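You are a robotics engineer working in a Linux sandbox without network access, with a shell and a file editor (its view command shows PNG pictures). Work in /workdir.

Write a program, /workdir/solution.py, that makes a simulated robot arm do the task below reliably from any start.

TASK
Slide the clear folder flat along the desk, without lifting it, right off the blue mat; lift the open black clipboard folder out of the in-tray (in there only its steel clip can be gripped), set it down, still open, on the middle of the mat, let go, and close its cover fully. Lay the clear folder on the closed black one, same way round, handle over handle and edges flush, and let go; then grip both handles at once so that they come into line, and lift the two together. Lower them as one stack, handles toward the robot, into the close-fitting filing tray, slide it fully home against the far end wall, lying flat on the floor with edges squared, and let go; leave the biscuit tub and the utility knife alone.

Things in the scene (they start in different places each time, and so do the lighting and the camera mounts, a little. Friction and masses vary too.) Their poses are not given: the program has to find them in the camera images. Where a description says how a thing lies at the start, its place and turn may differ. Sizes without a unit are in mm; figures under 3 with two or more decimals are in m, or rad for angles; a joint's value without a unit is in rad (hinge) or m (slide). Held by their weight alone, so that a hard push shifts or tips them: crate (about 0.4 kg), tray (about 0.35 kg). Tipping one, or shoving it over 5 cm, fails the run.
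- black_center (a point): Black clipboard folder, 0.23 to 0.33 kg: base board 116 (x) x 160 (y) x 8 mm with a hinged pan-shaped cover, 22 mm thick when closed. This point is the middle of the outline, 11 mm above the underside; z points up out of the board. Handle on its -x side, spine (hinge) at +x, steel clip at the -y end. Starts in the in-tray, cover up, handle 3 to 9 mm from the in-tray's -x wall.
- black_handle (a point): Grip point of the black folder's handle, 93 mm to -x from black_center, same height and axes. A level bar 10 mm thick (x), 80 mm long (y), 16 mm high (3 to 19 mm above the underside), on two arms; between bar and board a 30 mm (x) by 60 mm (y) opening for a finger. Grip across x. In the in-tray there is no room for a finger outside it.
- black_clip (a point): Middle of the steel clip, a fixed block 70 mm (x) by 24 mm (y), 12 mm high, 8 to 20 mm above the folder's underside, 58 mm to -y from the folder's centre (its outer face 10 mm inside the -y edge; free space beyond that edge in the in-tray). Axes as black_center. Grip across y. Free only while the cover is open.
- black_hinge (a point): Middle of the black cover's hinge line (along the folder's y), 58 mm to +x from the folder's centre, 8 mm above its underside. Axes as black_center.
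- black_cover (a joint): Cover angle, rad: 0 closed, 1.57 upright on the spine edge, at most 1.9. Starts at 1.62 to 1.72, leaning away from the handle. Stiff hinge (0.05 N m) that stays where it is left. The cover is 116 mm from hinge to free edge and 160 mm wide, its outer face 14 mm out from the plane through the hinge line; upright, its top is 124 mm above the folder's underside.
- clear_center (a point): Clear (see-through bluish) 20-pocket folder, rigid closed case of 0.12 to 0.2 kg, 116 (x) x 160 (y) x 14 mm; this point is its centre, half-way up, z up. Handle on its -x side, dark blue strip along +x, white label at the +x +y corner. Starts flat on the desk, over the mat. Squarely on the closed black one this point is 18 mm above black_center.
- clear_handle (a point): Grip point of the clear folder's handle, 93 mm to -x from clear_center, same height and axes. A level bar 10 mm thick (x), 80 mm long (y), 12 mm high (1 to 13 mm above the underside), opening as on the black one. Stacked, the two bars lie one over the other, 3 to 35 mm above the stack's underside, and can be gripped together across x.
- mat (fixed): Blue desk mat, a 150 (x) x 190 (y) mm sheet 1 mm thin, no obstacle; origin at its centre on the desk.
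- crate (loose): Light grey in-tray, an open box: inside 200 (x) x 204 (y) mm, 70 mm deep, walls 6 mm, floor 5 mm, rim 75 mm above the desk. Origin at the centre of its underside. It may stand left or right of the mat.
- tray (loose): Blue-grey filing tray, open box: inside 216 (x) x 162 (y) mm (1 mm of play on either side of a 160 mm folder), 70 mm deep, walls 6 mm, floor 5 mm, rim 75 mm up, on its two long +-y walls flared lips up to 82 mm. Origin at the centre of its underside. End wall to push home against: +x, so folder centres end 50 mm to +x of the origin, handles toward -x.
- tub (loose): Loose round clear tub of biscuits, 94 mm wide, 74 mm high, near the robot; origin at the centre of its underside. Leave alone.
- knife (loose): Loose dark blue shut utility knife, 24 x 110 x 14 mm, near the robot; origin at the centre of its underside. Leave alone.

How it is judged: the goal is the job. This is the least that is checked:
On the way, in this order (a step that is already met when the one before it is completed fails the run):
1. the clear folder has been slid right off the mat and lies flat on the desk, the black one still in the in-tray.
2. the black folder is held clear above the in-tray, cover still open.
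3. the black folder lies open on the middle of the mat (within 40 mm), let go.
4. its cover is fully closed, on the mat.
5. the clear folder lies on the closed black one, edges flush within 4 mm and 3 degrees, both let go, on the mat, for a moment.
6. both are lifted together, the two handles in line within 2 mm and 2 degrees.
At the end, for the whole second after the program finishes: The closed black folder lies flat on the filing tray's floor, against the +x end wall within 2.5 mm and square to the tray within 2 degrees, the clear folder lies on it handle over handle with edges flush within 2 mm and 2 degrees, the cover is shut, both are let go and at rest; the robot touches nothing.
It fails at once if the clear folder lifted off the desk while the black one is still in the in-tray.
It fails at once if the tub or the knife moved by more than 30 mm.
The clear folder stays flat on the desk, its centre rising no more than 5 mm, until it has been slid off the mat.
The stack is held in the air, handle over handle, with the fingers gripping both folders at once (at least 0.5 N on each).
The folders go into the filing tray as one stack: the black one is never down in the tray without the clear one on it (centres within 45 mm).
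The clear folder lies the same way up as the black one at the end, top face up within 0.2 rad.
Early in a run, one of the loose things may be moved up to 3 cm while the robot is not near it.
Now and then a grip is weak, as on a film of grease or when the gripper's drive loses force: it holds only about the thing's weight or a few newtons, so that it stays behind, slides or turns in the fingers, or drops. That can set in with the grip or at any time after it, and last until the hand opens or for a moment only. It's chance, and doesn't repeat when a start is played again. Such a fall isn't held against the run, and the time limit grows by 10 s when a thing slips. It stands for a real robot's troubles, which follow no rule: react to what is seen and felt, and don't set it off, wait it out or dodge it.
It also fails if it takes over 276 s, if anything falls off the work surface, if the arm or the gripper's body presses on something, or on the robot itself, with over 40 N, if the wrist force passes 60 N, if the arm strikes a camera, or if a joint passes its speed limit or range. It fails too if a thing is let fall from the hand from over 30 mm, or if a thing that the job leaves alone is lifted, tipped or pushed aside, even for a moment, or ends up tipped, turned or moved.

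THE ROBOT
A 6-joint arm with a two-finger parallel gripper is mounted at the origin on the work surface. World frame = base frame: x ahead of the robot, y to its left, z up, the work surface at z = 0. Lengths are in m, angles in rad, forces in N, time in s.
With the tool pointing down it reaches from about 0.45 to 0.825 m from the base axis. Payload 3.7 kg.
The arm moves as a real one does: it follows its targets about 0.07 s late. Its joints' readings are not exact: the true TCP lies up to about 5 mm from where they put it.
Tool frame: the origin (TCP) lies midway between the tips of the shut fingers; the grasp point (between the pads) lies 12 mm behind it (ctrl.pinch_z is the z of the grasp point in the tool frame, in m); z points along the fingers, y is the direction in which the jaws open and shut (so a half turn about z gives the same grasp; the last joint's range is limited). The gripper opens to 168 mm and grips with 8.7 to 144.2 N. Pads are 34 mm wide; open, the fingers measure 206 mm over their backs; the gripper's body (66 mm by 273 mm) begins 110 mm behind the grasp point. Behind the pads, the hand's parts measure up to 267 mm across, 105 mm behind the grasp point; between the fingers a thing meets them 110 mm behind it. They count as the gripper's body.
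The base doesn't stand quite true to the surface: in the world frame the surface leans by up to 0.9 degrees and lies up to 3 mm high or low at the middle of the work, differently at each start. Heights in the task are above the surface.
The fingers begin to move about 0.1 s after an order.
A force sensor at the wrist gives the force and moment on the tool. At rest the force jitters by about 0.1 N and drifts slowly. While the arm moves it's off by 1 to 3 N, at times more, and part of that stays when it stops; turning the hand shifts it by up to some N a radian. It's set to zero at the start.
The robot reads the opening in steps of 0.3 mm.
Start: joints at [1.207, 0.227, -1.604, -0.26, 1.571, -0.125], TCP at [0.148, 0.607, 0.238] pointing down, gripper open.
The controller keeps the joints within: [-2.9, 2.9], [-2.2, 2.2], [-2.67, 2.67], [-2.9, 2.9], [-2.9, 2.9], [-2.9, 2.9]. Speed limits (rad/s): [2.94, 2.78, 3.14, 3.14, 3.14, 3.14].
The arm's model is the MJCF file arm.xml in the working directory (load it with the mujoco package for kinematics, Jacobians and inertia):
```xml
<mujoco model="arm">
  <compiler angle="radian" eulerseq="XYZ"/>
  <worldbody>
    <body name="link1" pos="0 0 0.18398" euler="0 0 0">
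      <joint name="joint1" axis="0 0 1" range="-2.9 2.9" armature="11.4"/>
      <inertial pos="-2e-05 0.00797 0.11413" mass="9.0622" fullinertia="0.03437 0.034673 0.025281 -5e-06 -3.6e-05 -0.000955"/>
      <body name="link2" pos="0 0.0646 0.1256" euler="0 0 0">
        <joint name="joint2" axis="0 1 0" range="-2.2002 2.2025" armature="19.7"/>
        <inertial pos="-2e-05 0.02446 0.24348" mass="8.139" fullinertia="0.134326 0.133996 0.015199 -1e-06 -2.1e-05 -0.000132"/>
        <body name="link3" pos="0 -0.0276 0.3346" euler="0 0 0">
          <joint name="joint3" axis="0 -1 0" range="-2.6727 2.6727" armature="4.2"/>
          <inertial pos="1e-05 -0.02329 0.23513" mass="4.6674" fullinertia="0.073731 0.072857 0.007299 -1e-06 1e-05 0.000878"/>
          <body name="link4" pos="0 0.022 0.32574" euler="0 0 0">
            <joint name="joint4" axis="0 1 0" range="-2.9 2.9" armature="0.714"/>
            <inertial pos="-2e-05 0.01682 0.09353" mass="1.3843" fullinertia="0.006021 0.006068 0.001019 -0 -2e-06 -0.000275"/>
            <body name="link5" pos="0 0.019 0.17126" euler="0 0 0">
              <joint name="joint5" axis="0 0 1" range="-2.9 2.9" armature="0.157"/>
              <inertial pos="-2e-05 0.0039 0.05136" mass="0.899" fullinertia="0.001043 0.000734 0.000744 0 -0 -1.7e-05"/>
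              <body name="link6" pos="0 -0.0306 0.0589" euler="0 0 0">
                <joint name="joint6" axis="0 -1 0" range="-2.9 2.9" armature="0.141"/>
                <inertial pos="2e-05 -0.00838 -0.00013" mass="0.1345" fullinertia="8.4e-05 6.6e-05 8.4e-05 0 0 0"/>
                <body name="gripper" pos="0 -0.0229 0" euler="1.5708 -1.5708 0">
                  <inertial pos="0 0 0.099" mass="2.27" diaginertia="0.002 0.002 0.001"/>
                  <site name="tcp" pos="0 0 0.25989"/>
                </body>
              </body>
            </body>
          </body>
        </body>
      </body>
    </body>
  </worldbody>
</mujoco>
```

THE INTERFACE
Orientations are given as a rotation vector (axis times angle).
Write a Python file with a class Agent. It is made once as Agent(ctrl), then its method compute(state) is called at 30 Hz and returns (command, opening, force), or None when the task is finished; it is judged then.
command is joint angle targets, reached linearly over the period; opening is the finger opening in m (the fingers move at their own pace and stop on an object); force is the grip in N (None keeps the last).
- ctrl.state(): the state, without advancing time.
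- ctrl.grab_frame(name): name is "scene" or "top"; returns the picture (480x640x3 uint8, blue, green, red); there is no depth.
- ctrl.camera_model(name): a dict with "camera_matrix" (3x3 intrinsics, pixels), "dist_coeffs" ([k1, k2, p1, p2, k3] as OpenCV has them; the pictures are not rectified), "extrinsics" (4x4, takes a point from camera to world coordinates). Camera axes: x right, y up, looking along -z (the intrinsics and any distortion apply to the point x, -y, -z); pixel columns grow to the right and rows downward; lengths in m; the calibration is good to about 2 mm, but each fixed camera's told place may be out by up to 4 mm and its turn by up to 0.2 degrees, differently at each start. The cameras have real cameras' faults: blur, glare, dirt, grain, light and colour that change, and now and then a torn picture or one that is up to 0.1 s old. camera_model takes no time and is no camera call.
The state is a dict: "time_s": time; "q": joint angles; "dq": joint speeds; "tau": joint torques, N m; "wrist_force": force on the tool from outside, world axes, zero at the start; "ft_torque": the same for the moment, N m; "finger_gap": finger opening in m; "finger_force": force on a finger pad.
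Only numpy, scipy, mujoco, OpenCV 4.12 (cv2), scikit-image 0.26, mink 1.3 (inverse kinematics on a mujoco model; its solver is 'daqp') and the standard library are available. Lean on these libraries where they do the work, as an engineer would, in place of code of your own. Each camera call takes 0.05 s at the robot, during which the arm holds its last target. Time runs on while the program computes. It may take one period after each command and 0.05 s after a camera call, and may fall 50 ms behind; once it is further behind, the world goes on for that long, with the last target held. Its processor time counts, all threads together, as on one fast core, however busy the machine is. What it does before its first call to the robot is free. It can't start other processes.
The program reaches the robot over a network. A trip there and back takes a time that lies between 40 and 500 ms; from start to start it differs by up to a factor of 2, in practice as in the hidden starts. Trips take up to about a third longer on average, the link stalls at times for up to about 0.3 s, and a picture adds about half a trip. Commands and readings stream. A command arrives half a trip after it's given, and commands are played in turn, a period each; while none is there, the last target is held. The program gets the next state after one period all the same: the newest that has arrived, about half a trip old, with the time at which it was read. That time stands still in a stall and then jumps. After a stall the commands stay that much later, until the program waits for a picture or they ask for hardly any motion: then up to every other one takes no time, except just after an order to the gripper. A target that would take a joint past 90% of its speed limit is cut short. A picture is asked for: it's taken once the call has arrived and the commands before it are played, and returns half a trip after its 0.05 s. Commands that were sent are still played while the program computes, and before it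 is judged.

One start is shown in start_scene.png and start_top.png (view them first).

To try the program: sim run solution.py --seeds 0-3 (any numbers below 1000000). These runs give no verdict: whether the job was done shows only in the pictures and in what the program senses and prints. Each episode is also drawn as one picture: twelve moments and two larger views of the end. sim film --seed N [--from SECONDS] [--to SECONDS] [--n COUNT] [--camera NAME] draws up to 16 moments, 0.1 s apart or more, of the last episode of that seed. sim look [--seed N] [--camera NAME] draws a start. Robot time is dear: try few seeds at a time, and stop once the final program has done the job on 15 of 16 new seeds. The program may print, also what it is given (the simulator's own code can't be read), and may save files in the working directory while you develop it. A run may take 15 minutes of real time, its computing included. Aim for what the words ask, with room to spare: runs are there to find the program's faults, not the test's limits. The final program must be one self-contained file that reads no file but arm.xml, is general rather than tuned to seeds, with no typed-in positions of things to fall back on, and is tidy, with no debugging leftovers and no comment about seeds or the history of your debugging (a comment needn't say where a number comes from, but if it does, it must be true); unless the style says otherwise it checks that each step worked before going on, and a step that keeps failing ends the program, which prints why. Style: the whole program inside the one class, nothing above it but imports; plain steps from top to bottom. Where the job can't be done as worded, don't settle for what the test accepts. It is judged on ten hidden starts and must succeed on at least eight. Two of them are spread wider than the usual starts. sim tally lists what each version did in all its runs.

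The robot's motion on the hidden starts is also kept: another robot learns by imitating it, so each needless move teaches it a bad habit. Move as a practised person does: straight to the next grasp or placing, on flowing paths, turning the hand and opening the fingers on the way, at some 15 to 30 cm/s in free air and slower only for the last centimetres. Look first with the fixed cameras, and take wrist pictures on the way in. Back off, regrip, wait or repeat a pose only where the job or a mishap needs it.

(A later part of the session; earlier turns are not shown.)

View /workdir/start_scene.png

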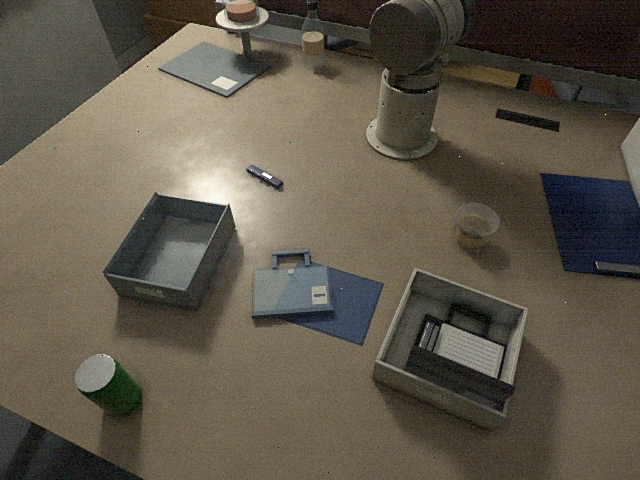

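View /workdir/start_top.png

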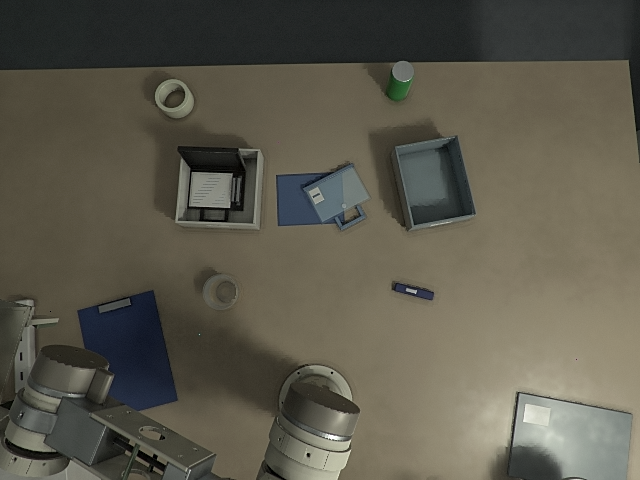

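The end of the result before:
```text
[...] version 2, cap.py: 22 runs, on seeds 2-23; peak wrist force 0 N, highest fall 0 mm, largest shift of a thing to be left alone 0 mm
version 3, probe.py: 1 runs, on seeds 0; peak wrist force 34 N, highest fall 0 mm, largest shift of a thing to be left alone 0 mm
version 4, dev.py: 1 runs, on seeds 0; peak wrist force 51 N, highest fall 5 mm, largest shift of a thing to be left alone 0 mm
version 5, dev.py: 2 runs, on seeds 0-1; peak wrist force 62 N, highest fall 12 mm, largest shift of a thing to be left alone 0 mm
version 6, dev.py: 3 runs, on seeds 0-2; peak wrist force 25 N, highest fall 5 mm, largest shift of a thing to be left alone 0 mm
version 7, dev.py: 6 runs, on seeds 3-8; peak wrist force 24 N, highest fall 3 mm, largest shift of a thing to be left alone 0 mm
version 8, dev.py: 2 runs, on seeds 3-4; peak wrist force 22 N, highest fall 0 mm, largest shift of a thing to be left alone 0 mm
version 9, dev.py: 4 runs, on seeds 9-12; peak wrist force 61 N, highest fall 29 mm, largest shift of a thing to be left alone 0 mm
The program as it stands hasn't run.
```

```bash
cd /workdir && sed -n 250,596p solution.py | cat -n | sed 's/^ *\([0-9]*\)/\1/' 
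```

```bash
cd /workdir && cat last.log | tail -120; cat show.py tr.py
```

```text
1	        take = self.on("black", *grasp)
2	        if np.any(np.abs(self.relative(take, self.here())[[0, 1, 5]]) > (0.004, 0.004, 0.1)):
3	            # Where the black handle lies hidden under the clear one, feel the way down past it.
4	            yield from self.reach_for(self.on("black", *grasp[:2], 0.024, grasp[3]), self.BAR_OPENING)
5	            self.require(not (yield from self.press(0.008)), "a finger landed on the black folder")
6	        yield from self.move((take, self.SLOW))
7	        yield from self.grip(0.010, 110)
8	
9	        self.load = ("stack", grasp, 0.010)
10	        if not (self.in_tray() and self.flat("clear")):
11	            yield from self.move(*self.route(in_tray(0.038, 0.1)), (in_tray(0.038, 0.094), 0.08))
12	            self.expect("clear", self.on("tray", 0.038, 0, 0.094 + self.BLACK_HEIGHT))
13	            yield from self.look("clear", "tray")
14	            if self.tare - self.state["wrist_force"][2] < 2.5:
15	                self.load = ("clear", *self.load[1:])
16	                raise self.Mishap("the black folder is not in the grip")
17	            held = self.within("clear", self.here())
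18	            self.note("held", held * 1000, self.tare - self.state["wrist_force"][2])
19	            self.require(abs(held[1]) < 0.006, "the stack has slid in the fingers")
20	            yield from self.move((in_tray(0.038, 0.085), self.SLOW), (in_tray(0.038, 0.05), 0.03),
21	                                 (in_tray(0.038, 0.014), 0.07), (in_tray(0.038, self.FLOOR + 0.0012), 0.025),
22	                                 (in_tray(0.053, self.FLOOR + 0.0012), 0.025))
23	        else:
24	            yield from self.move((in_tray(0.053, self.FLOOR + 0.0012), 0.025))
25	
26	        # The push ends 3 mm past the end wall, which gives way with the tray, so the stack is surely against it.
27	        self.expect("tray", self.on("tray", 0.003, 0, 0))
28	        self.expect("black", self.on("tray", 0.05, 0, self.FLOOR))
29	        self.expect("clear", self.on("black", 0, 0, self.BLACK_HEIGHT))
30	        yield from self.release(self.BAR_OPENING)
31	        yield from self.move((self.raised(self.here(), 0.13), self.BRISK))
32	        yield from self.look("clear", "tray")
33	        self.note("end", self.within("tray", self.pose("clear")) * 1000)
34	        self.require(self.within("tray", self.pose("clear"))[0] > 0.0475, "the stack is not home against the end wall")
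35	
36	    # ------------------------------------------------------------------ after a mishap
37	
38	    def free_hand(self):
39	        """Puts down whatever is still in the fingers, lets go and backs out."""
40	        yield from self.hold(0.4)
41	        if self.load and self.state["finger_gap"] > 0.004:
42	            name, grasp, width = self.load
43	            if abs(self.state["finger_gap"] - width) < 0.002:
44	                support = self.on("mat", self.PARKED if name == "clear" else 0, 0, 0)
45	                yield from self.move(*self.route(self.raised(self.compose(support, self.local(*grasp)), 0.04)))
46	                self.trouble = self.here() if name != "clear" else self.trouble
47	            self.load = None
48	            yield from self.move((np.r_[self.here()[:2], grasp[2] + 0.001, self.here()[3:]], 0.025), stop_at=8)
49	        yield from self.release(max(self.BAR_OPENING, self.state["finger_gap"] + 0.012))
50	        yield from self.move((self.compose(self.here(), [0, 0, 0.03, 0, 0, 0]), 0.1), stop_at=15)
51	
52	    def find_again(self, name):
53	        """Swings the arm out of the view and looks for a folder: where it was, flat along its way, or leaning."""
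54	        aside = next(y for y in (self.pose(thing)[1] for thing in ("crate", "mat", "tray", "crate"))
55	                     if abs(y - self.trouble[1]) > 0.2)
56	        yield from self.move(*self.route(np.r_[0.48, aside, 0.19, 0, 0, self.here()[5]]))
57	        yield from self.look("crate", "tray")
58	
59	        was, level = self.pose(name), 0.014 if name == "clear" else 0.0025
60	        fell = np.r_[self.trouble[:2] + ((0.06, 0) if name == "clear" else (0.02, 0.03)), level, 0, 0, 0]
61	        way = np.r_[(fell[:2] + self.pose("mat")[:2]) / 2 + (0.04, 0), level, 0, 0, 0]
62	        before, best = (self.x.copy(), self.P.copy()), (0, 0, None, None)
63	        for centre, spread in ((was, (0.03, 0.03, 0, 0, 0, 0.25)), (way, (0.18, 0.26, level, 0, 0, 1.2)),
64	                               (fell, (0.09, 0.11, level, 0.9, 0, 0.6)), (fell, (0.1, 0.09, level, 0, 0.8, 0.6))):
65	            self.x, self.P = before[0].copy(), before[1].copy()
66	            match = self.find(name, centre, spread)
67	            quality = self.settle(name)
68	            self.note("try", name, match, quality, self.pose(name) * 1000)
69	            best = max(best, (match * quality, quality, self.x, self.P), key=lambda result: result[0])
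70	            if quality > 0.7 and self.flat(name):
71	                break
72	        _, quality, self.x, self.P = best
73	        if quality < 0.45 or np.abs(self.pose(name)[3:5]).max() > 0.9:
74	            raise self.Failure(f"the {name} folder does not lie where it can be seen and taken up again")
75	
76	    def settle(self, name):
77	        """Fits a folder that may lean and whose cover may have swung; if it is flat, it lies on a known level."""
78	        if name == "black":
79	            angles, matches = np.linspace(0, 1.9, 39), []
80	            for self.x[self.COVER] in angles:
81	                matches.append(self.score(self.cover_marks(0.012), self.pose(name)[None], True)[0])
82	            self.expect_cover(angles[np.argmax(matches)], 0.05)
83	        for _ in range(2):
84	            self.expect(name, self.pose(name), self.LEANING)
85	            quality = self.fit(name)[name]
86	        pose = self.pose(name)
87	        levels = np.add.outer([0, self.FLOOR], [0, self.BLACK_HEIGHT] if name == "clear" else [0]).ravel()
88	        level = levels[np.abs(levels - pose[2]).argmin()]
89	        if self.flat(name) and abs(level - pose[2]) < 0.005:
90	            self.expect(name, np.r_[pose[:2], level, 0, 0, pose[5]])
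91	            quality = self.fit(name)[name]
92	        return quality
93	
94	    def restack(self):
95	        """Squares a stack that has kept together; otherwise takes it apart and builds it anew on the mat."""
96	        if self.stacked(0.007) or self.in_tray():
97	            self.expect("black", self.on("clear", 0, 0, -self.BLACK_HEIGHT))
98	            if self.flat("clear"):
99	                yield from self.square_stack()
100	            return
101	        parked = self.on("mat", self.PARKED, 0, 0)
102	        if np.linalg.norm(self.pose("clear")[:3] - parked[:3]) > 0.015:
103	            yield from self.bring("clear", parked)
104	        yield from self.find_again("black")
105	        if not self.on_mat(0.025):
106	            yield from self.bring("black", self.pose("mat"))
107	            yield from self.look("black", "clear")
108	        if self.x[self.COVER] > 0.1:
109	            yield from self.close_cover(again=True)
110	        yield from self.lay_clear_on_black(again=False)
111	
112	    # ------------------------------------------------------------------ checks
113	
114	    def require(self, condition, otherwise):
115	        if not condition:
116	            raise self.Mishap(otherwise)
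117	
118	    def flat(self, name):
119	        return np.abs(self.pose(name)[3:5]).max() < 0.05
120	
121	    def on_mat(self, tolerance):
122	        offset = self.within("mat", self.pose("black"))
123	        return self.flat("black") and np.hypot(*offset[:2]) < tolerance and abs(offset[5]) < 0.4
124	
125	    def stacked(self, tolerance):
126	        offset = self.within("black", self.pose("clear"))
127	        return np.linalg.norm(offset[:3] - [0, 0, self.BLACK_HEIGHT]) < tolerance and abs(offset[5]) < 10 * tolerance
128	
129	    def in_tray(self):
130	        offset = self.within("tray", self.pose("clear"))
131	        return abs(offset[0]) < 0.1 and abs(offset[1]) < 0.02
132	
133	    # ------------------------------------------------------------------ handling
134	
135	    def bring(self, name, target):
136	        """Takes a shut folder by its handle and sets it down at the target."""
137	        grasp = (self.HANDLE, 0, 0.003 if name == "clear" else 0.005, self.jaw_turn(name, "mat", "tray"))
138	        yield from self.reach_for(self.on(name, *grasp), self.BAR_OPENING)
139	        yield from self.grip(0.010, 70)
140	        yield from self.carry(name, grasp, target)
141	        yield from self.release(self.BAR_OPENING)
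142	
143	    def reach_for(self, pose, opening):
144	        yield from self.move(*self.route(self.compose(pose, [0, 0, 0.035, 0, 0, 0]), opening), *self.descent(pose, 0.016))
145	
146	    def carry(self, name, grasp, target):
147	        self.load = (name, grasp, self.state["finger_gap"])
148	        down = self.raised(self.compose(target, self.local(*grasp)), 0.0008)
149	        yield from self.move(*self.route(self.raised(down, 0.02)), *self.descent(down, 0.012))
150	        self.expect(name, target)
151	
152	    def grip(self, width, force):
153	        self.opening, self.force, firm = 0.0, force, 0
154	        for tick in range(50):
155	            yield
156	            if tick == 2:
157	                self.tare = self.state["wrist_force"][2]
158	            firm = firm + 1 if self.state["finger_force"] > 0.8 * force else 0
159	            if firm == 3:
160	                break
161	        self.note("grip", self.state["finger_gap"], self.state["finger_force"])
162	        self.require(firm == 3, "the grip does not get firm")
163	        self.require(abs(self.state["finger_gap"] - width) < 0.003, "the fingers closed on the wrong width")
164	
165	    def release(self, opening):
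166	        yield from self.hold(0.07)
167	        self.opening, self.load = opening, None
168	        yield from self.hold(0.27)
169	
170	    def press(self, depth):
171	        """Feels down along the fingers and stops at a touch. The arm is stiff and the link slow, so the target
172	        never leads the measured position by more than a fraction of a millimetre."""
173	        yield from self.hold(0.13)
174	        start, rest, sunk = self.here(), self.state["wrist_force"][2], 0.0
175	        for _ in range(round(depth / 0.0015 / self.DT)):
176	            actual = -self.relative(start, self.here(self.state["q"]))[2]
177	            if self.state["wrist_force"][2] - rest > 3:
178	                self.note("contact", self.compose(start, [0, 0, -actual, 0, 0, 0])[2] * 1000)
179	                self.command(self.compose(start, [0, 0, -actual, 0, 0, 0]))
180	                return True
181	            if actual > depth:
182	                break
183	            sunk = max(sunk, min(sunk + 0.005 * self.DT, actual + 0.0008))
184	            self.command(self.compose(start, [0, 0, -sunk, 0, 0, 0]))
185	            yield
186	        return False
187	
188	    def jaw_turn(self, *names):
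189	        """The quarter turn that sets the jaws across x of these things: the nearer one, if the last joint allows."""
190	        poses, yaw = [self.pose(name) for name in names], self.here()[5]
191	
192	        def twist(turn):
193	            return max(2.5, *(abs(np.arctan2(p[1], p[0] - 0.06) - 0.15 - p[5] - turn) for p in poses))
194	
195	        return min(sorted((np.pi / 2, -np.pi / 2), key=lambda turn: abs(poses[0][5] + turn - yaw)), key=twist)
196	
197	    # ------------------------------------------------------------------ motion
198	
199	    def route(self, goal, opening=None):
200	        """Legs of the shortest arc to the goal that takes the fingers, or the carried folder, over everything."""
201	        start, shares = self.here(), np.linspace(0, 1, 25)
202	        line = start + shares[:, None] * (goal - start)
203	        others = ["crate", "tray", "clear", "black", "cover"]
204	        if self.load:
205	            name, grasp, _ = self.load
206	            carried = {"black": others[3:], "clear": others[2:3], "stack": others[2:]}[name]
207	            others = [other for other in others if other not in carried]
208	            frame, half = self.relative(self.local(*grasp), [-0.01, 0, 0, 0, 0, 0]), (0.11, 0.095)
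209	            hang = grasp[2] + 0.15 * np.abs(start[3:5]).sum()
210	        else:
211	            frame, half, hang = np.zeros(6), (0.042, 0.044 + (opening or self.opening) / 2), 0.0
212	        obstacles = self.moved(np.linalg.inv(self.desk(self.x)), self.points(self.x, others))
213	        for pose in line:
214	            footprint = self.matrix(self.compose(pose * [1, 1, 0, 0, 0, 1], frame))
215	            below = (np.abs(self.moved(np.linalg.inv(footprint), obstacles)[:, :2]) < half).all(1)
216	            top = obstacles[below, 2].max(initial=0)
217	            if min(np.hypot(*(pose - end)[:2]) for end in (start, goal)) > 0.12:
218	                top = max(top, 0.08)        # on a long way there may be things that are not tracked
219	            pose[2] = top + hang + (0.02 if top < 0.05 else 0.038 if self.load else 0.03)
220	        line[0, 2], line[-1, 2] = max(line[0, 2], start[2]), max(line[-1, 2], goal[2])
221	
222	        corners = [0]                       # a string pulled taut over these heights
223	        while corners[-1] < len(line) - 1:
224	            i = corners[-1]
225	            slopes = (line[i + 1:, 2] - line[i, 2]) / (shares[i + 1:] - shares[i])
226	            corners.append(len(line) - 1 - np.argmax(slopes[::-1].round(6)))
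227	        opening = () if opening is None else (opening,)
228	        return [(line[0], self.BRISK), *((line[i], self.FAST, *opening) for i in corners[1:]), (goal, self.BRISK)]
229	
230	    def descent(self, pose, slow):
231	        """Legs that end at the pose along the fingers' axis, slowly over the given last stretch."""
232	        back = np.r_[self.matrix(pose)[:3, 2], 0, 0, 0]
233	        return (pose + slow * back, 0.15), (pose + 0.0025 * back, self.SLOW), (pose, self.GENTLE)
234	
235	    def move(self, *legs, stop_at=None):
236	        """Flows through legs of (pose, speed[, opening to take up on that leg]), rounding the corners.
237	
238	        A lost load or a knock is a mishap; with stop_at, a force of that size just ends the move."""
239	        poses = np.array([self.here()] + [leg[0] for leg in legs])
240	        poses[:, 5] = np.unwrap(poses[:, 5])
241	        steps = np.diff(poses, axis=0)
242	        spans = np.maximum(np.linalg.norm(steps[:, :3], axis=1) / [leg[1] for leg in legs],
243	                           np.linalg.norm(steps[:, 3:], axis=1) / 1.6)
244	        times, window = np.r_[0, np.cumsum(spans + 1e-6)], np.hanning(17)[1:-1] / 8
245	        ticks = np.arange(2 - len(window), np.ceil(times[-1] / self.DT) + len(window)) * self.DT
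246	        path = np.stack([np.convolve(np.interp(ticks, times, column), window, "valid") for column in poses.T], 1)
247	
248	        rest = np.array(self.state["wrist_force"])
249	        for i, pose in enumerate(path):
250	            for leg, begins in zip(legs, times):
251	                if len(leg) > 2 and (i - len(window) / 2) * self.DT >= begins:
252	                    self.opening = leg[2]
253	            self.command(pose)
254	            yield
255	            if np.linalg.norm(self.state["wrist_force"] - rest) > (stop_at or 35):
256	                for back in path[max(0, i - 8):i:2][::-1]:
257	                    self.command(back)
258	                    yield
259	                self.require(stop_at, "the hand knocked against something")
260	                return
261	            if self.load and abs(self.state["finger_gap"] - self.load[2]) > 0.003:
262	                for k in np.minimum(i + np.cumsum(np.linspace(0.9, 0.1, 9)), len(path) - 1):
263	                    self.command(np.array([np.interp(k, range(len(path)), column) for column in path.T]))
264	                    yield
265	                raise self.Mishap("it slipped from the fingers")
266	
267	    def hold(self, seconds):
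268	        for _ in range(round(seconds / self.DT)):
269	            yield
270	
271	    def command(self, pose):
272	        self.reach.set_target(mink.SE3.from_matrix(self.desk(self.x) @ self.matrix(pose) @ np.diag([1, -1, -1, 1])))
273	        self.arm.update(self.q + self.x[self.JOINTS])
274	        for _ in range(3):
275	            step = mink.solve_ik(self.arm, [self.reach], 1.0, "daqp", damping=1e-8, limits=self.limits)
276	            self.arm.integrate_inplace(step, 1.0)
277	        self.q = self.arm.q - self.x[self.JOINTS]
278	
279	    # ------------------------------------------------------------------ poses
280	
281	    @staticmethod
282	    def matrix(pose):
283	        T = np.eye(4)
284	        T[:3, :3], T[:3, 3] = Rotation.from_euler("xyz", pose[3:]).as_matrix(), pose[:3]
285	        return T
286	
287	    @staticmethod
288	    def unmatrix(T):
289	        return np.r_[T[:3, 3], Rotation.from_matrix(T[:3, :3]).as_euler("xyz")]
290	
291	    @staticmethod
292	    def moved(T, points):
293	        return points @ T[:3, :3].T + T[:3, 3]
294	
295	    @staticmethod
296	    def raised(pose, height):
297	        return pose + [0, 0, height, 0, 0, 0]
298	
299	    @staticmethod
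300	    def local(x, y, z, turn=0.0):
301	        return np.array([x, y, z, 0, 0, turn])
302	
303	    def compose(self, *poses):
304	        return self.unmatrix(np.linalg.multi_dot([self.matrix(pose) for pose in poses]))
305	
306	    def relative(self, frame, pose):
307	        return self.unmatrix(np.linalg.inv(self.matrix(frame)) @ self.matrix(pose))
308	
309	    def pose(self, name):
310	        return self.x[self.SLOT[name]].copy()
311	
312	    def on(self, name, *place):
313	        """The pose of a place (x, y, z[, turn]) given in a thing's frame."""
314	        return self.compose(self.pose(name), self.local(*place))
315	
316	    def within(self, name, pose):
317	        return self.relative(self.pose(name), pose)
318	
319	    def here(self, q=None):
320	        """The hand's pose at these joint readings, or else at the last target."""
321	        return self.unmatrix(np.linalg.inv(self.desk(self.x)) @ self.hand(self.x, self.q if q is None else q))
322	
323	    # World frames, given an estimate x.
324	
325	    def desk(self, x):
326	        height, roll, pitch = x[self.DESK]      # the height is that at the middle of the arm's reach
327	        return self.matrix([0, 0, height + 0.55 * pitch, roll, pitch, 0])
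328	
329	    def hand(self, x, q):
330	        self.data.qpos[:] = q + x[self.JOINTS]
331	        mujoco.mj_kinematics(self.model, self.data)
332	        T, tcp = np.eye(4), self.data.site("tcp")
333	        T[:3, :3], T[:3, 3] = tcp.xmat.reshape(3, 3) * [1, -1, -1], tcp.xpos
334	        return T
335	
336	    def hinge(self, x):
337	        return self.matrix([0.058, 0, 0.008, 0, x[self.COVER], 0]) @ self.matrix([-0.058, 0, -0.008, 0, 0, 0])
338	
339	    def placed(self, x, name):
340	        if name == "hand":
341	            return self.hand(x, self.q_seen)
342	        if name == "cover":
343	            return self.placed(x, "black") @ self.hinge(x)
344	        return self.desk(x) @ self.matrix(x[self.SLOT[name]])
345	
346	    def camera(self, x, i):
347	        return self.cameras[i]["mount"] @ self.matrix(x[6 * i:6 * i + 6])
```

```text
    26.0 fit#9 black 0.87 [0.3 0.6 3.3] dhand [-0. -0.  0.] cover 0.000
    28.4 grip 0.009324 69.99611236642522
    lay clear on black: it slipped from the fingers
    33.0 fit#11 crate 0.88 [-0.4  0.7 -1.3] tray 0.93 [-0.1  0.  -1. ] dhand [-0. -0. -0.] cover 0.000
    33.0 fit#12 clear 0.85 [-0.5 -0.7 -4.1] dhand [-0.  0. -0.] cover 0.000
    33.0 fit#13 clear 0.85 [ 0.  -0.  -0.2] dhand [-0.  0.  0.] cover 0.000
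    33.0 fit#14 clear 0.81 [1.2 0.6 0.1] dhand [ 0. -0.  0.] cover 0.000
    33.0 try clear 0.821910359197679 0.8051948051948052 [765.2   4.6  -0.   -0.   -0.  -85. ]
    36.0 grip 0.009065 70.00374198280085
    lay clear on black: it slipped from the fingers
    40.6 fit#16 crate 0.87 [-0.3  0.2  2.2] tray 0.92 [-0.2  0.  -0.7] dhand [-0. -0. -0.] cover 0.000
    40.6 fit#17 clear 0.84 [-0.4 -0.6 -4.7] dhand [-0.  0. -0.] cover 0.000
    40.6 fit#18 clear 0.86 [-0.1 -0.1  0.9] dhand [-0.  0. -0.] cover 0.000
    40.6 fit#19 clear 0.81 [ 1.4  0.5 -0.3] dhand [ 0. -0.  0.] cover 0.000
    40.6 try clear 0.8083746476611202 0.8116883116883117 [748.6   5.9   0.   -0.   -0.  -90.9]
    43.7 grip 0.009065 70.00178575515747
    46.4 fit#21 clear 0.95 [-0.4 -0.2  4.3] tray 0.92 [-0.1  0.2 -0.2] dhand [-0. -0. -0.] cover 0.000
    49.4 grip 0.079772 19.99983807094395
    56.2 grip 0.009583 109.97963190078735
    57.4 INJECT Fo [ 449.3 -189.   126.     0.2    0.2 1625.1]
    file stack: it slipped from the fingers
    67.7 fit#23 crate 0.87 [0.  0.5 5. ] tray 0.88 [-0.4  0.   1.9] dhand [-0. -0. -0.] cover 0.000
    67.7 fit#24 clear 0.23 [-1.4  0.2 18.8] dhand [ 0. -0.  0.] cover 0.000
    67.7 fit#25 clear 0.25 [0.3 0.1 1.1] dhand [-0. -0.  0.] cover 0.000
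    67.7 fit#26 clear 0.22 [-1.  -0.4  1.5] dhand [0. 0. 0.] cover 0.000
    67.7 try clear 0.23951207936815505 0.22077922077922077 [570.7  29.8  22.    0.    0.  -70.8]
    67.7 fit#27 clear 0.60 [ -1.6   0.7 -10.4] dhand [ 0. -0. -0.] cover 0.000
    67.7 fit#28 clear 0.60 [0.  0.2 1.3] dhand [-0. -0. -0.] cover 0.000
    67.7 fit#29 clear 0.55 [-0.5  0.1  5.3] dhand [ 0. -0.  0.] cover 0.000
    67.7 try clear 0.47516794730171885 0.5454545454545454 [ 549.5 -131.7    5.    -0.    -0.    -0.3]
    67.7 fit#30 clear 0.75 [ 0.1  0.9 -8.9] dhand [ 0. -0.  0.] cover 0.000
    67.7 fit#31 clear 0.76 [ 0.   0.1 -0.5] dhand [ 0. -0.  0.] cover 0.000
    67.7 try clear 0.8518688631526288 0.76 [ 528.  -306.4   46.7  544.1    2.7  -45.6]
    67.7 fit#32 clear 0.45 [ -0.2  -2.5 -25. ] dhand [-0.  0. -0.] cover 0.000
    67.7 fit#33 clear 0.49 [-0.2 -2.  -6.7] dhand [-0.  0. -0.] cover 0.000
    67.7 try clear 0.4452558487793523 0.4897959183673469 [ 535.3 -323.2    7.1  143.3  -74.4 -158.9]
    73.9 grip 0.009324 69.99365329742432
    80.5 fit#35 crate 0.86 [-0.3  1.1  2.8] tray 0.90 [-0.2  0.2  0. ] dhand [-0. -0. -0.] cover 0.000
    80.5 fit#36 black 0.23 [ 0.7 -0.2 -9. ] dhand [-0.  0. -0.] cover 0.004
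    80.5 fit#37 black 0.23 [0.1 0.3 7.2] dhand [-0. -0. -0.] cover 0.004
    80.5 try black 0.2763359494767601 0.22560975609756098 [ 580.9   33.1   -5.    -1.5   54.2 -142.4]
    80.5 fit#38 black 0.88 [ 0.   0.8 19.1] dhand [ 0. -0.  0.] cover 0.018
    80.5 fit#39 black 0.85 [-0.1 -0.  -1.2] dhand [0. 0. 0.] cover 0.019
    80.5 fit#40 black 0.80 [-0.  -0.1  0.8] dhand [0. 0. 0.] cover 0.016
    80.5 try black 0.7896146043843988 0.8048780487804879 [ 539.3 -134.9   -0.     0.1   -0.1  -15.6]
    84.3 grip 0.009583 69.98414039611816
    86.9 fit#42 black 0.84 [  0.7   0.1 -13.2] clear 0.79 [ 0.2 -0.  -4.8] dhand [0. 0. 0.] cover 0.010
    89.6 grip 0.009324 70.00480055809021
    92.4 fit#44 clear 0.96 [-0.7  0.2  4.2] tray 0.88 [-0.2  0.2  0.6] dhand [-0. -0. -0.] cover 0.010
    93.9 grip 0.009583 109.99077513813972
    96.7 fit#46 clear 0.81 [  0.1  -0.3 -12.2] tray 0.82 [-0.3  1.4 20.2] dhand [-0. -0. -0.] cover 0.010
    96.7 held [ -94.6   -1.4  -16.8    1.    -0.6 1575.6] 3.9069297492373067
    102.2 fit#48 clear 0.95 [ 0.2  0.  -6. ] tray 0.86 [-2.  -0.4 -0.7] dhand [0. 0. 0.] cover 0.010
    102.2 end [49.5  0.3 27.   0.2 -0.1 -8.2]
seed 11: ran (42.48 s, 2.12 s of it while the program computed)
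  peaks (forces smoothed over 0.04 s; joint_speed as a share of its limit): {'wrist_N': 18.85, 'joint_speed': 0.61}
  printed:
    KEY 25117
    0.4 fit#0 crate 0.82 [-2.7  2.6 -3.6] tray 0.93 [ 0.5 -1.7 -4.2] dhand [ 1.1 -1.1  6.2] cover 1.670
    0.4 fit#1 mat 0.96 [ 0.2 -0.1 -0.6] clear 0.88 [ 0.1  0.1 -1.1] black 0.82 [-0.7  0.3 11.5] dhand [-0.1 -0.1  0.2] cover 1.705
    5.2 fit#2 hand 0.86 dhand [ 1.4 -0.5  3.1] cover 1.706
    5.2 fit#3 clear 0.94 [-0.6 -0.7 -8. ] dhand [-0.  0.  0.] cover 1.706
    7.0 grip 0.009842 10.003672689199448
    9.9 fit#5 clear 0.84 [-0.5 -0.2 -7.9] crate 0.86 [-0.6  0.3  0.5] black 0.84 [ 1.1 -0.3  0.7] tray 0.85 [-0.1 -0.1  0.6] dhand [-0.   0.1  0.2] cover 1.710
    9.9 feel -1.8593612413737304
    14.1 contact 13.786275281091362
    14.1 feel 0.7758313402745978
    14.6 grip 0.023569 80.33649504262833
    18.6 fit#7 black 0.76 [ 0.  -0.7  6.4] clear 0.79 [-0.   0.1 -6.4] dhand [-0.  0.  0.] cover 1.715
    21.4 grip 0.013727 14.999250322580338
    25.6 contact 21.78589484106423
    26.2 fit#9 black 0.62 [-0.4 -1.2 15.7] dhand [0. 0. 0.] cover 0.003
    28.7 grip 0.009324 69.99948978424072
    31.5 fit#11 clear 0.90 [-0.3 -0.2 -0.6] tray 0.87 [-0.2 -0.6  4.8] dhand [0.  0.  0.1] cover 0.003
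    33.0 grip 0.009583 109.9959522485733
    35.5 fit#13 clear 0.79 [ 0.1 -0.9 -2.8] tray 0.88 [-1.  -0.5 -6.3] dhand [0.  0.  0.1] cover 0.003
    35.5 held [  -93.9    -0.1   -15.9    -0.2    -0.  -1565. ] 4.172976227827005
    41.0 fit#15 clear 0.91 [ -0.8   0.8 -12.1] tray 0.84 [-1.4 -0.9  1.4] dhand [0.1 0.  0.1] cover 0.003
    41.0 end [50.1 -1.  27.   0.2  0.  -7.6]
seed 12: stopped at 39.14 s: the force at the wrist passed 60 N (39.14 s, 4.23 s of it while the program computed)
  peaks (forces smoothed over 0.04 s; joint_speed as a share of its limit): {'wrist_N': 60.77, 'joint_speed': 0.61}
  printed:
    KEY 03982
    0.5 fit#0 crate 0.79 [-0.8 -0.1  6. ] tray 0.95 [-1.2  0.8  0.6] dhand [ 2.3 -1.9  9.1] cover 1.670
    0.5 fit#1 mat 0.99 [0.1 0.7 2.2] clear 0.83 [-0.6  0.3 -2.3] black 0.72 [-0.5 -2.8  0.4] dhand [-0.2  0.  -0.3] cover 1.657
    5.9 fit#2 hand 0.65 dhand [-0.  -0.3 -1.1] cover 1.657
    5.9 fit#3 clear 0.80 [0.3 0.5 0.3] dhand [-0. -0. -0.] cover 1.657
    7.7 grip 0.009842 10.006113946437836
    10.2 fit#5 clear 0.75 [ -0.4  -0.6 -14.6] crate 0.90 [-1.7  1.2  1.9] black 0.71 [-1.5 -3.  -0.3] tray 0.94 [ 0.5 -0.1 -1.2] dhand [-0.   0.1  0. ] cover 1.657
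    10.2 feel -2.7097855858061184
    15.0 contact 12.637271518327776
    15.0 feel -0.36617518907874297
    15.5 grip 0.023569 79.92425680160522
    19.2 fit#7 black 0.76 [ 0.3 -0.4 -4. ] clear 0.70 [ 1.1 -0.8 -4.2] dhand [-0.   0.   0.1] cover 1.646
    22.2 grip 0.013727 15.000244975090027
    26.2 contact 21.770817145545593
    26.9 fit#9 black 0.77 [-0.1 -1.4  5.7] dhand [-0.  0. -0.] cover 0.001
    29.3 grip 0.009324 70.00143527984619
    30.0 INJECT Do [  577.1    -4.5    45.2     0.     -0.1 -1577. ]
    lay clear on black: it slipped from the fingers
    34.6 fit#11 crate 0.90 [-0.3  0.8 -4.9] tray 0.95 [ 0.5 -0.2 -1.1] dhand [ 0. -0. -0.] cover 0.002
    34.6 fit#12 clear 0.16 [  1.2  -4.  -28.6] dhand [ 0.   0.1 -0. ] cover 0.002
    34.6 fit#13 clear 0.18 [  0.2  -2.5 -26.4] dhand [ 0.   0.1 -0. ] cover 0.002
    34.6 fit#14 clear 0.14 [  0.5  -0.6 -11.2] dhand [-0.  0. -0.] cover 0.002
    34.6 try clear 0.13241822525283486 0.14285714285714285 [798.7 -46.1  -0.   -0.   -0.    3.9]
    34.6 fit#15 clear 0.65 [  0.1   0.1 -11.2] dhand [-0. -0.  0.] cover 0.002
    34.6 fit#16 clear 0.66 [-0.1 -0.1 -0.1] dhand [ 0. -0.  0.] cover 0.002
    34.6 fit#17 clear 0.66 [-0.7 -0.1 -5.5] dhand [ 0. -0.  0.] cover 0.002
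    34.6 try clear 0.7890726131831847 0.6636363636363637 [655.5  -6.6   5.    0.    0.    2. ]
    34.6 fit#18 clear 0.53 [ -0.5  -1.9 -12.9] dhand [0. 0. 0.] cover 0.002
    34.6 fit#19 clear 0.50 [-0.1 -0.3  0.8] dhand [0. 0. 0.] cover 0.002
    34.6 try clear 0.4740577023943273 0.5 [546.1  -4.9  12.1  -9.1 -88.5  -3.1]
    34.6 fit#20 clear 0.58 [ 0.5 -0.6 -3.2] dhand [0. 0. 0.] cover 0.002
    34.6 fit#21 clear 0.58 [ 0.1 -0.1  0.6] dhand [0. 0. 0.] cover 0.002
    34.6 try clear 0.4801685991253266 0.58 [546.6  -0.9  11.9 -31.7 -78.5  31.3]
seed 9 drawn, picture: /workdir/pics/film_43_9.png
seed 10 drawn, picture: /workdir/pics/film_43_10.png
seed 11 drawn, picture: /workdir/pics/film_43_11.png
seed 12 drawn, picture: /workdir/pics/film_43_12.png
4 run
import sys,pickle,cv2,numpy as np
from util import *
D=pickle.load(open(f'data/r{sys.argv[1]}.pkl','rb')); out=[]
mark=not sys.argv[-1]=='raw'
for k in [int(a) for a in sys.argv[2].split(',')]:
    f=D['F'][k]; row=[]; n=len(f['uv'])//2
    for i,c in enumerate(('top','scene')):
        cam=D['cams'][c]; im=cv2.undistort(f['raw'][c],cam['camera_matrix'],cam['dist_coeffs'])
        im=(255*(im/255)**.7).astype(np.uint8)
        sl=slice(i*n,i*n+n); uv=f['uv'][sl]; Z=4
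        im=cv2.resize(im,None,fx=Z,fy=Z,interpolation=cv2.INTER_CUBIC)
        for u,ok,se in zip(uv,f['good'][sl],f['seen'][sl]):
            if se and mark: cv2.circle(im,(u*Z+1.5).round().astype(int),1,(0,255,0) if ok else (0,0,255),-1)
        c=(uv[f['group'][:n]==0].mean(0)*Z).astype(int).clip([350,250],[640*Z-350,480*Z-250])
        row.append(im[c[1]-250:c[1]+250,c[0]-350:c[0]+350])
    out.append(np.hstack(row))
cv2.imwrite('z.png',np.vstack(out))
import sys,pickle,numpy as np
D=pickle.load(open(f'data/r{sys.argv[1]}.pkl','rb')); a,b=map(float,sys.argv[2:4]); st=int(sys.argv[4]) if len(sys.argv)>4 else 3
np.set_printoptions(precision=1,suppress=True,linewidth=200,floatmode='fixed')
for l in [l for l in D['L'] if a<=l['time_s']<=b][::st]:
    print('%.2f'%l['time_s'],l['h'][:3]*1e3,(l['m']-l['h'])[:3]*1e3,'F',l['wrist_force'],'T',l['ft_torque']*100,'gap %.1f/%.0f ff %.0f'%(l['finger_gap']*1e3,l['op']*1e3,l['finger_force']))
```

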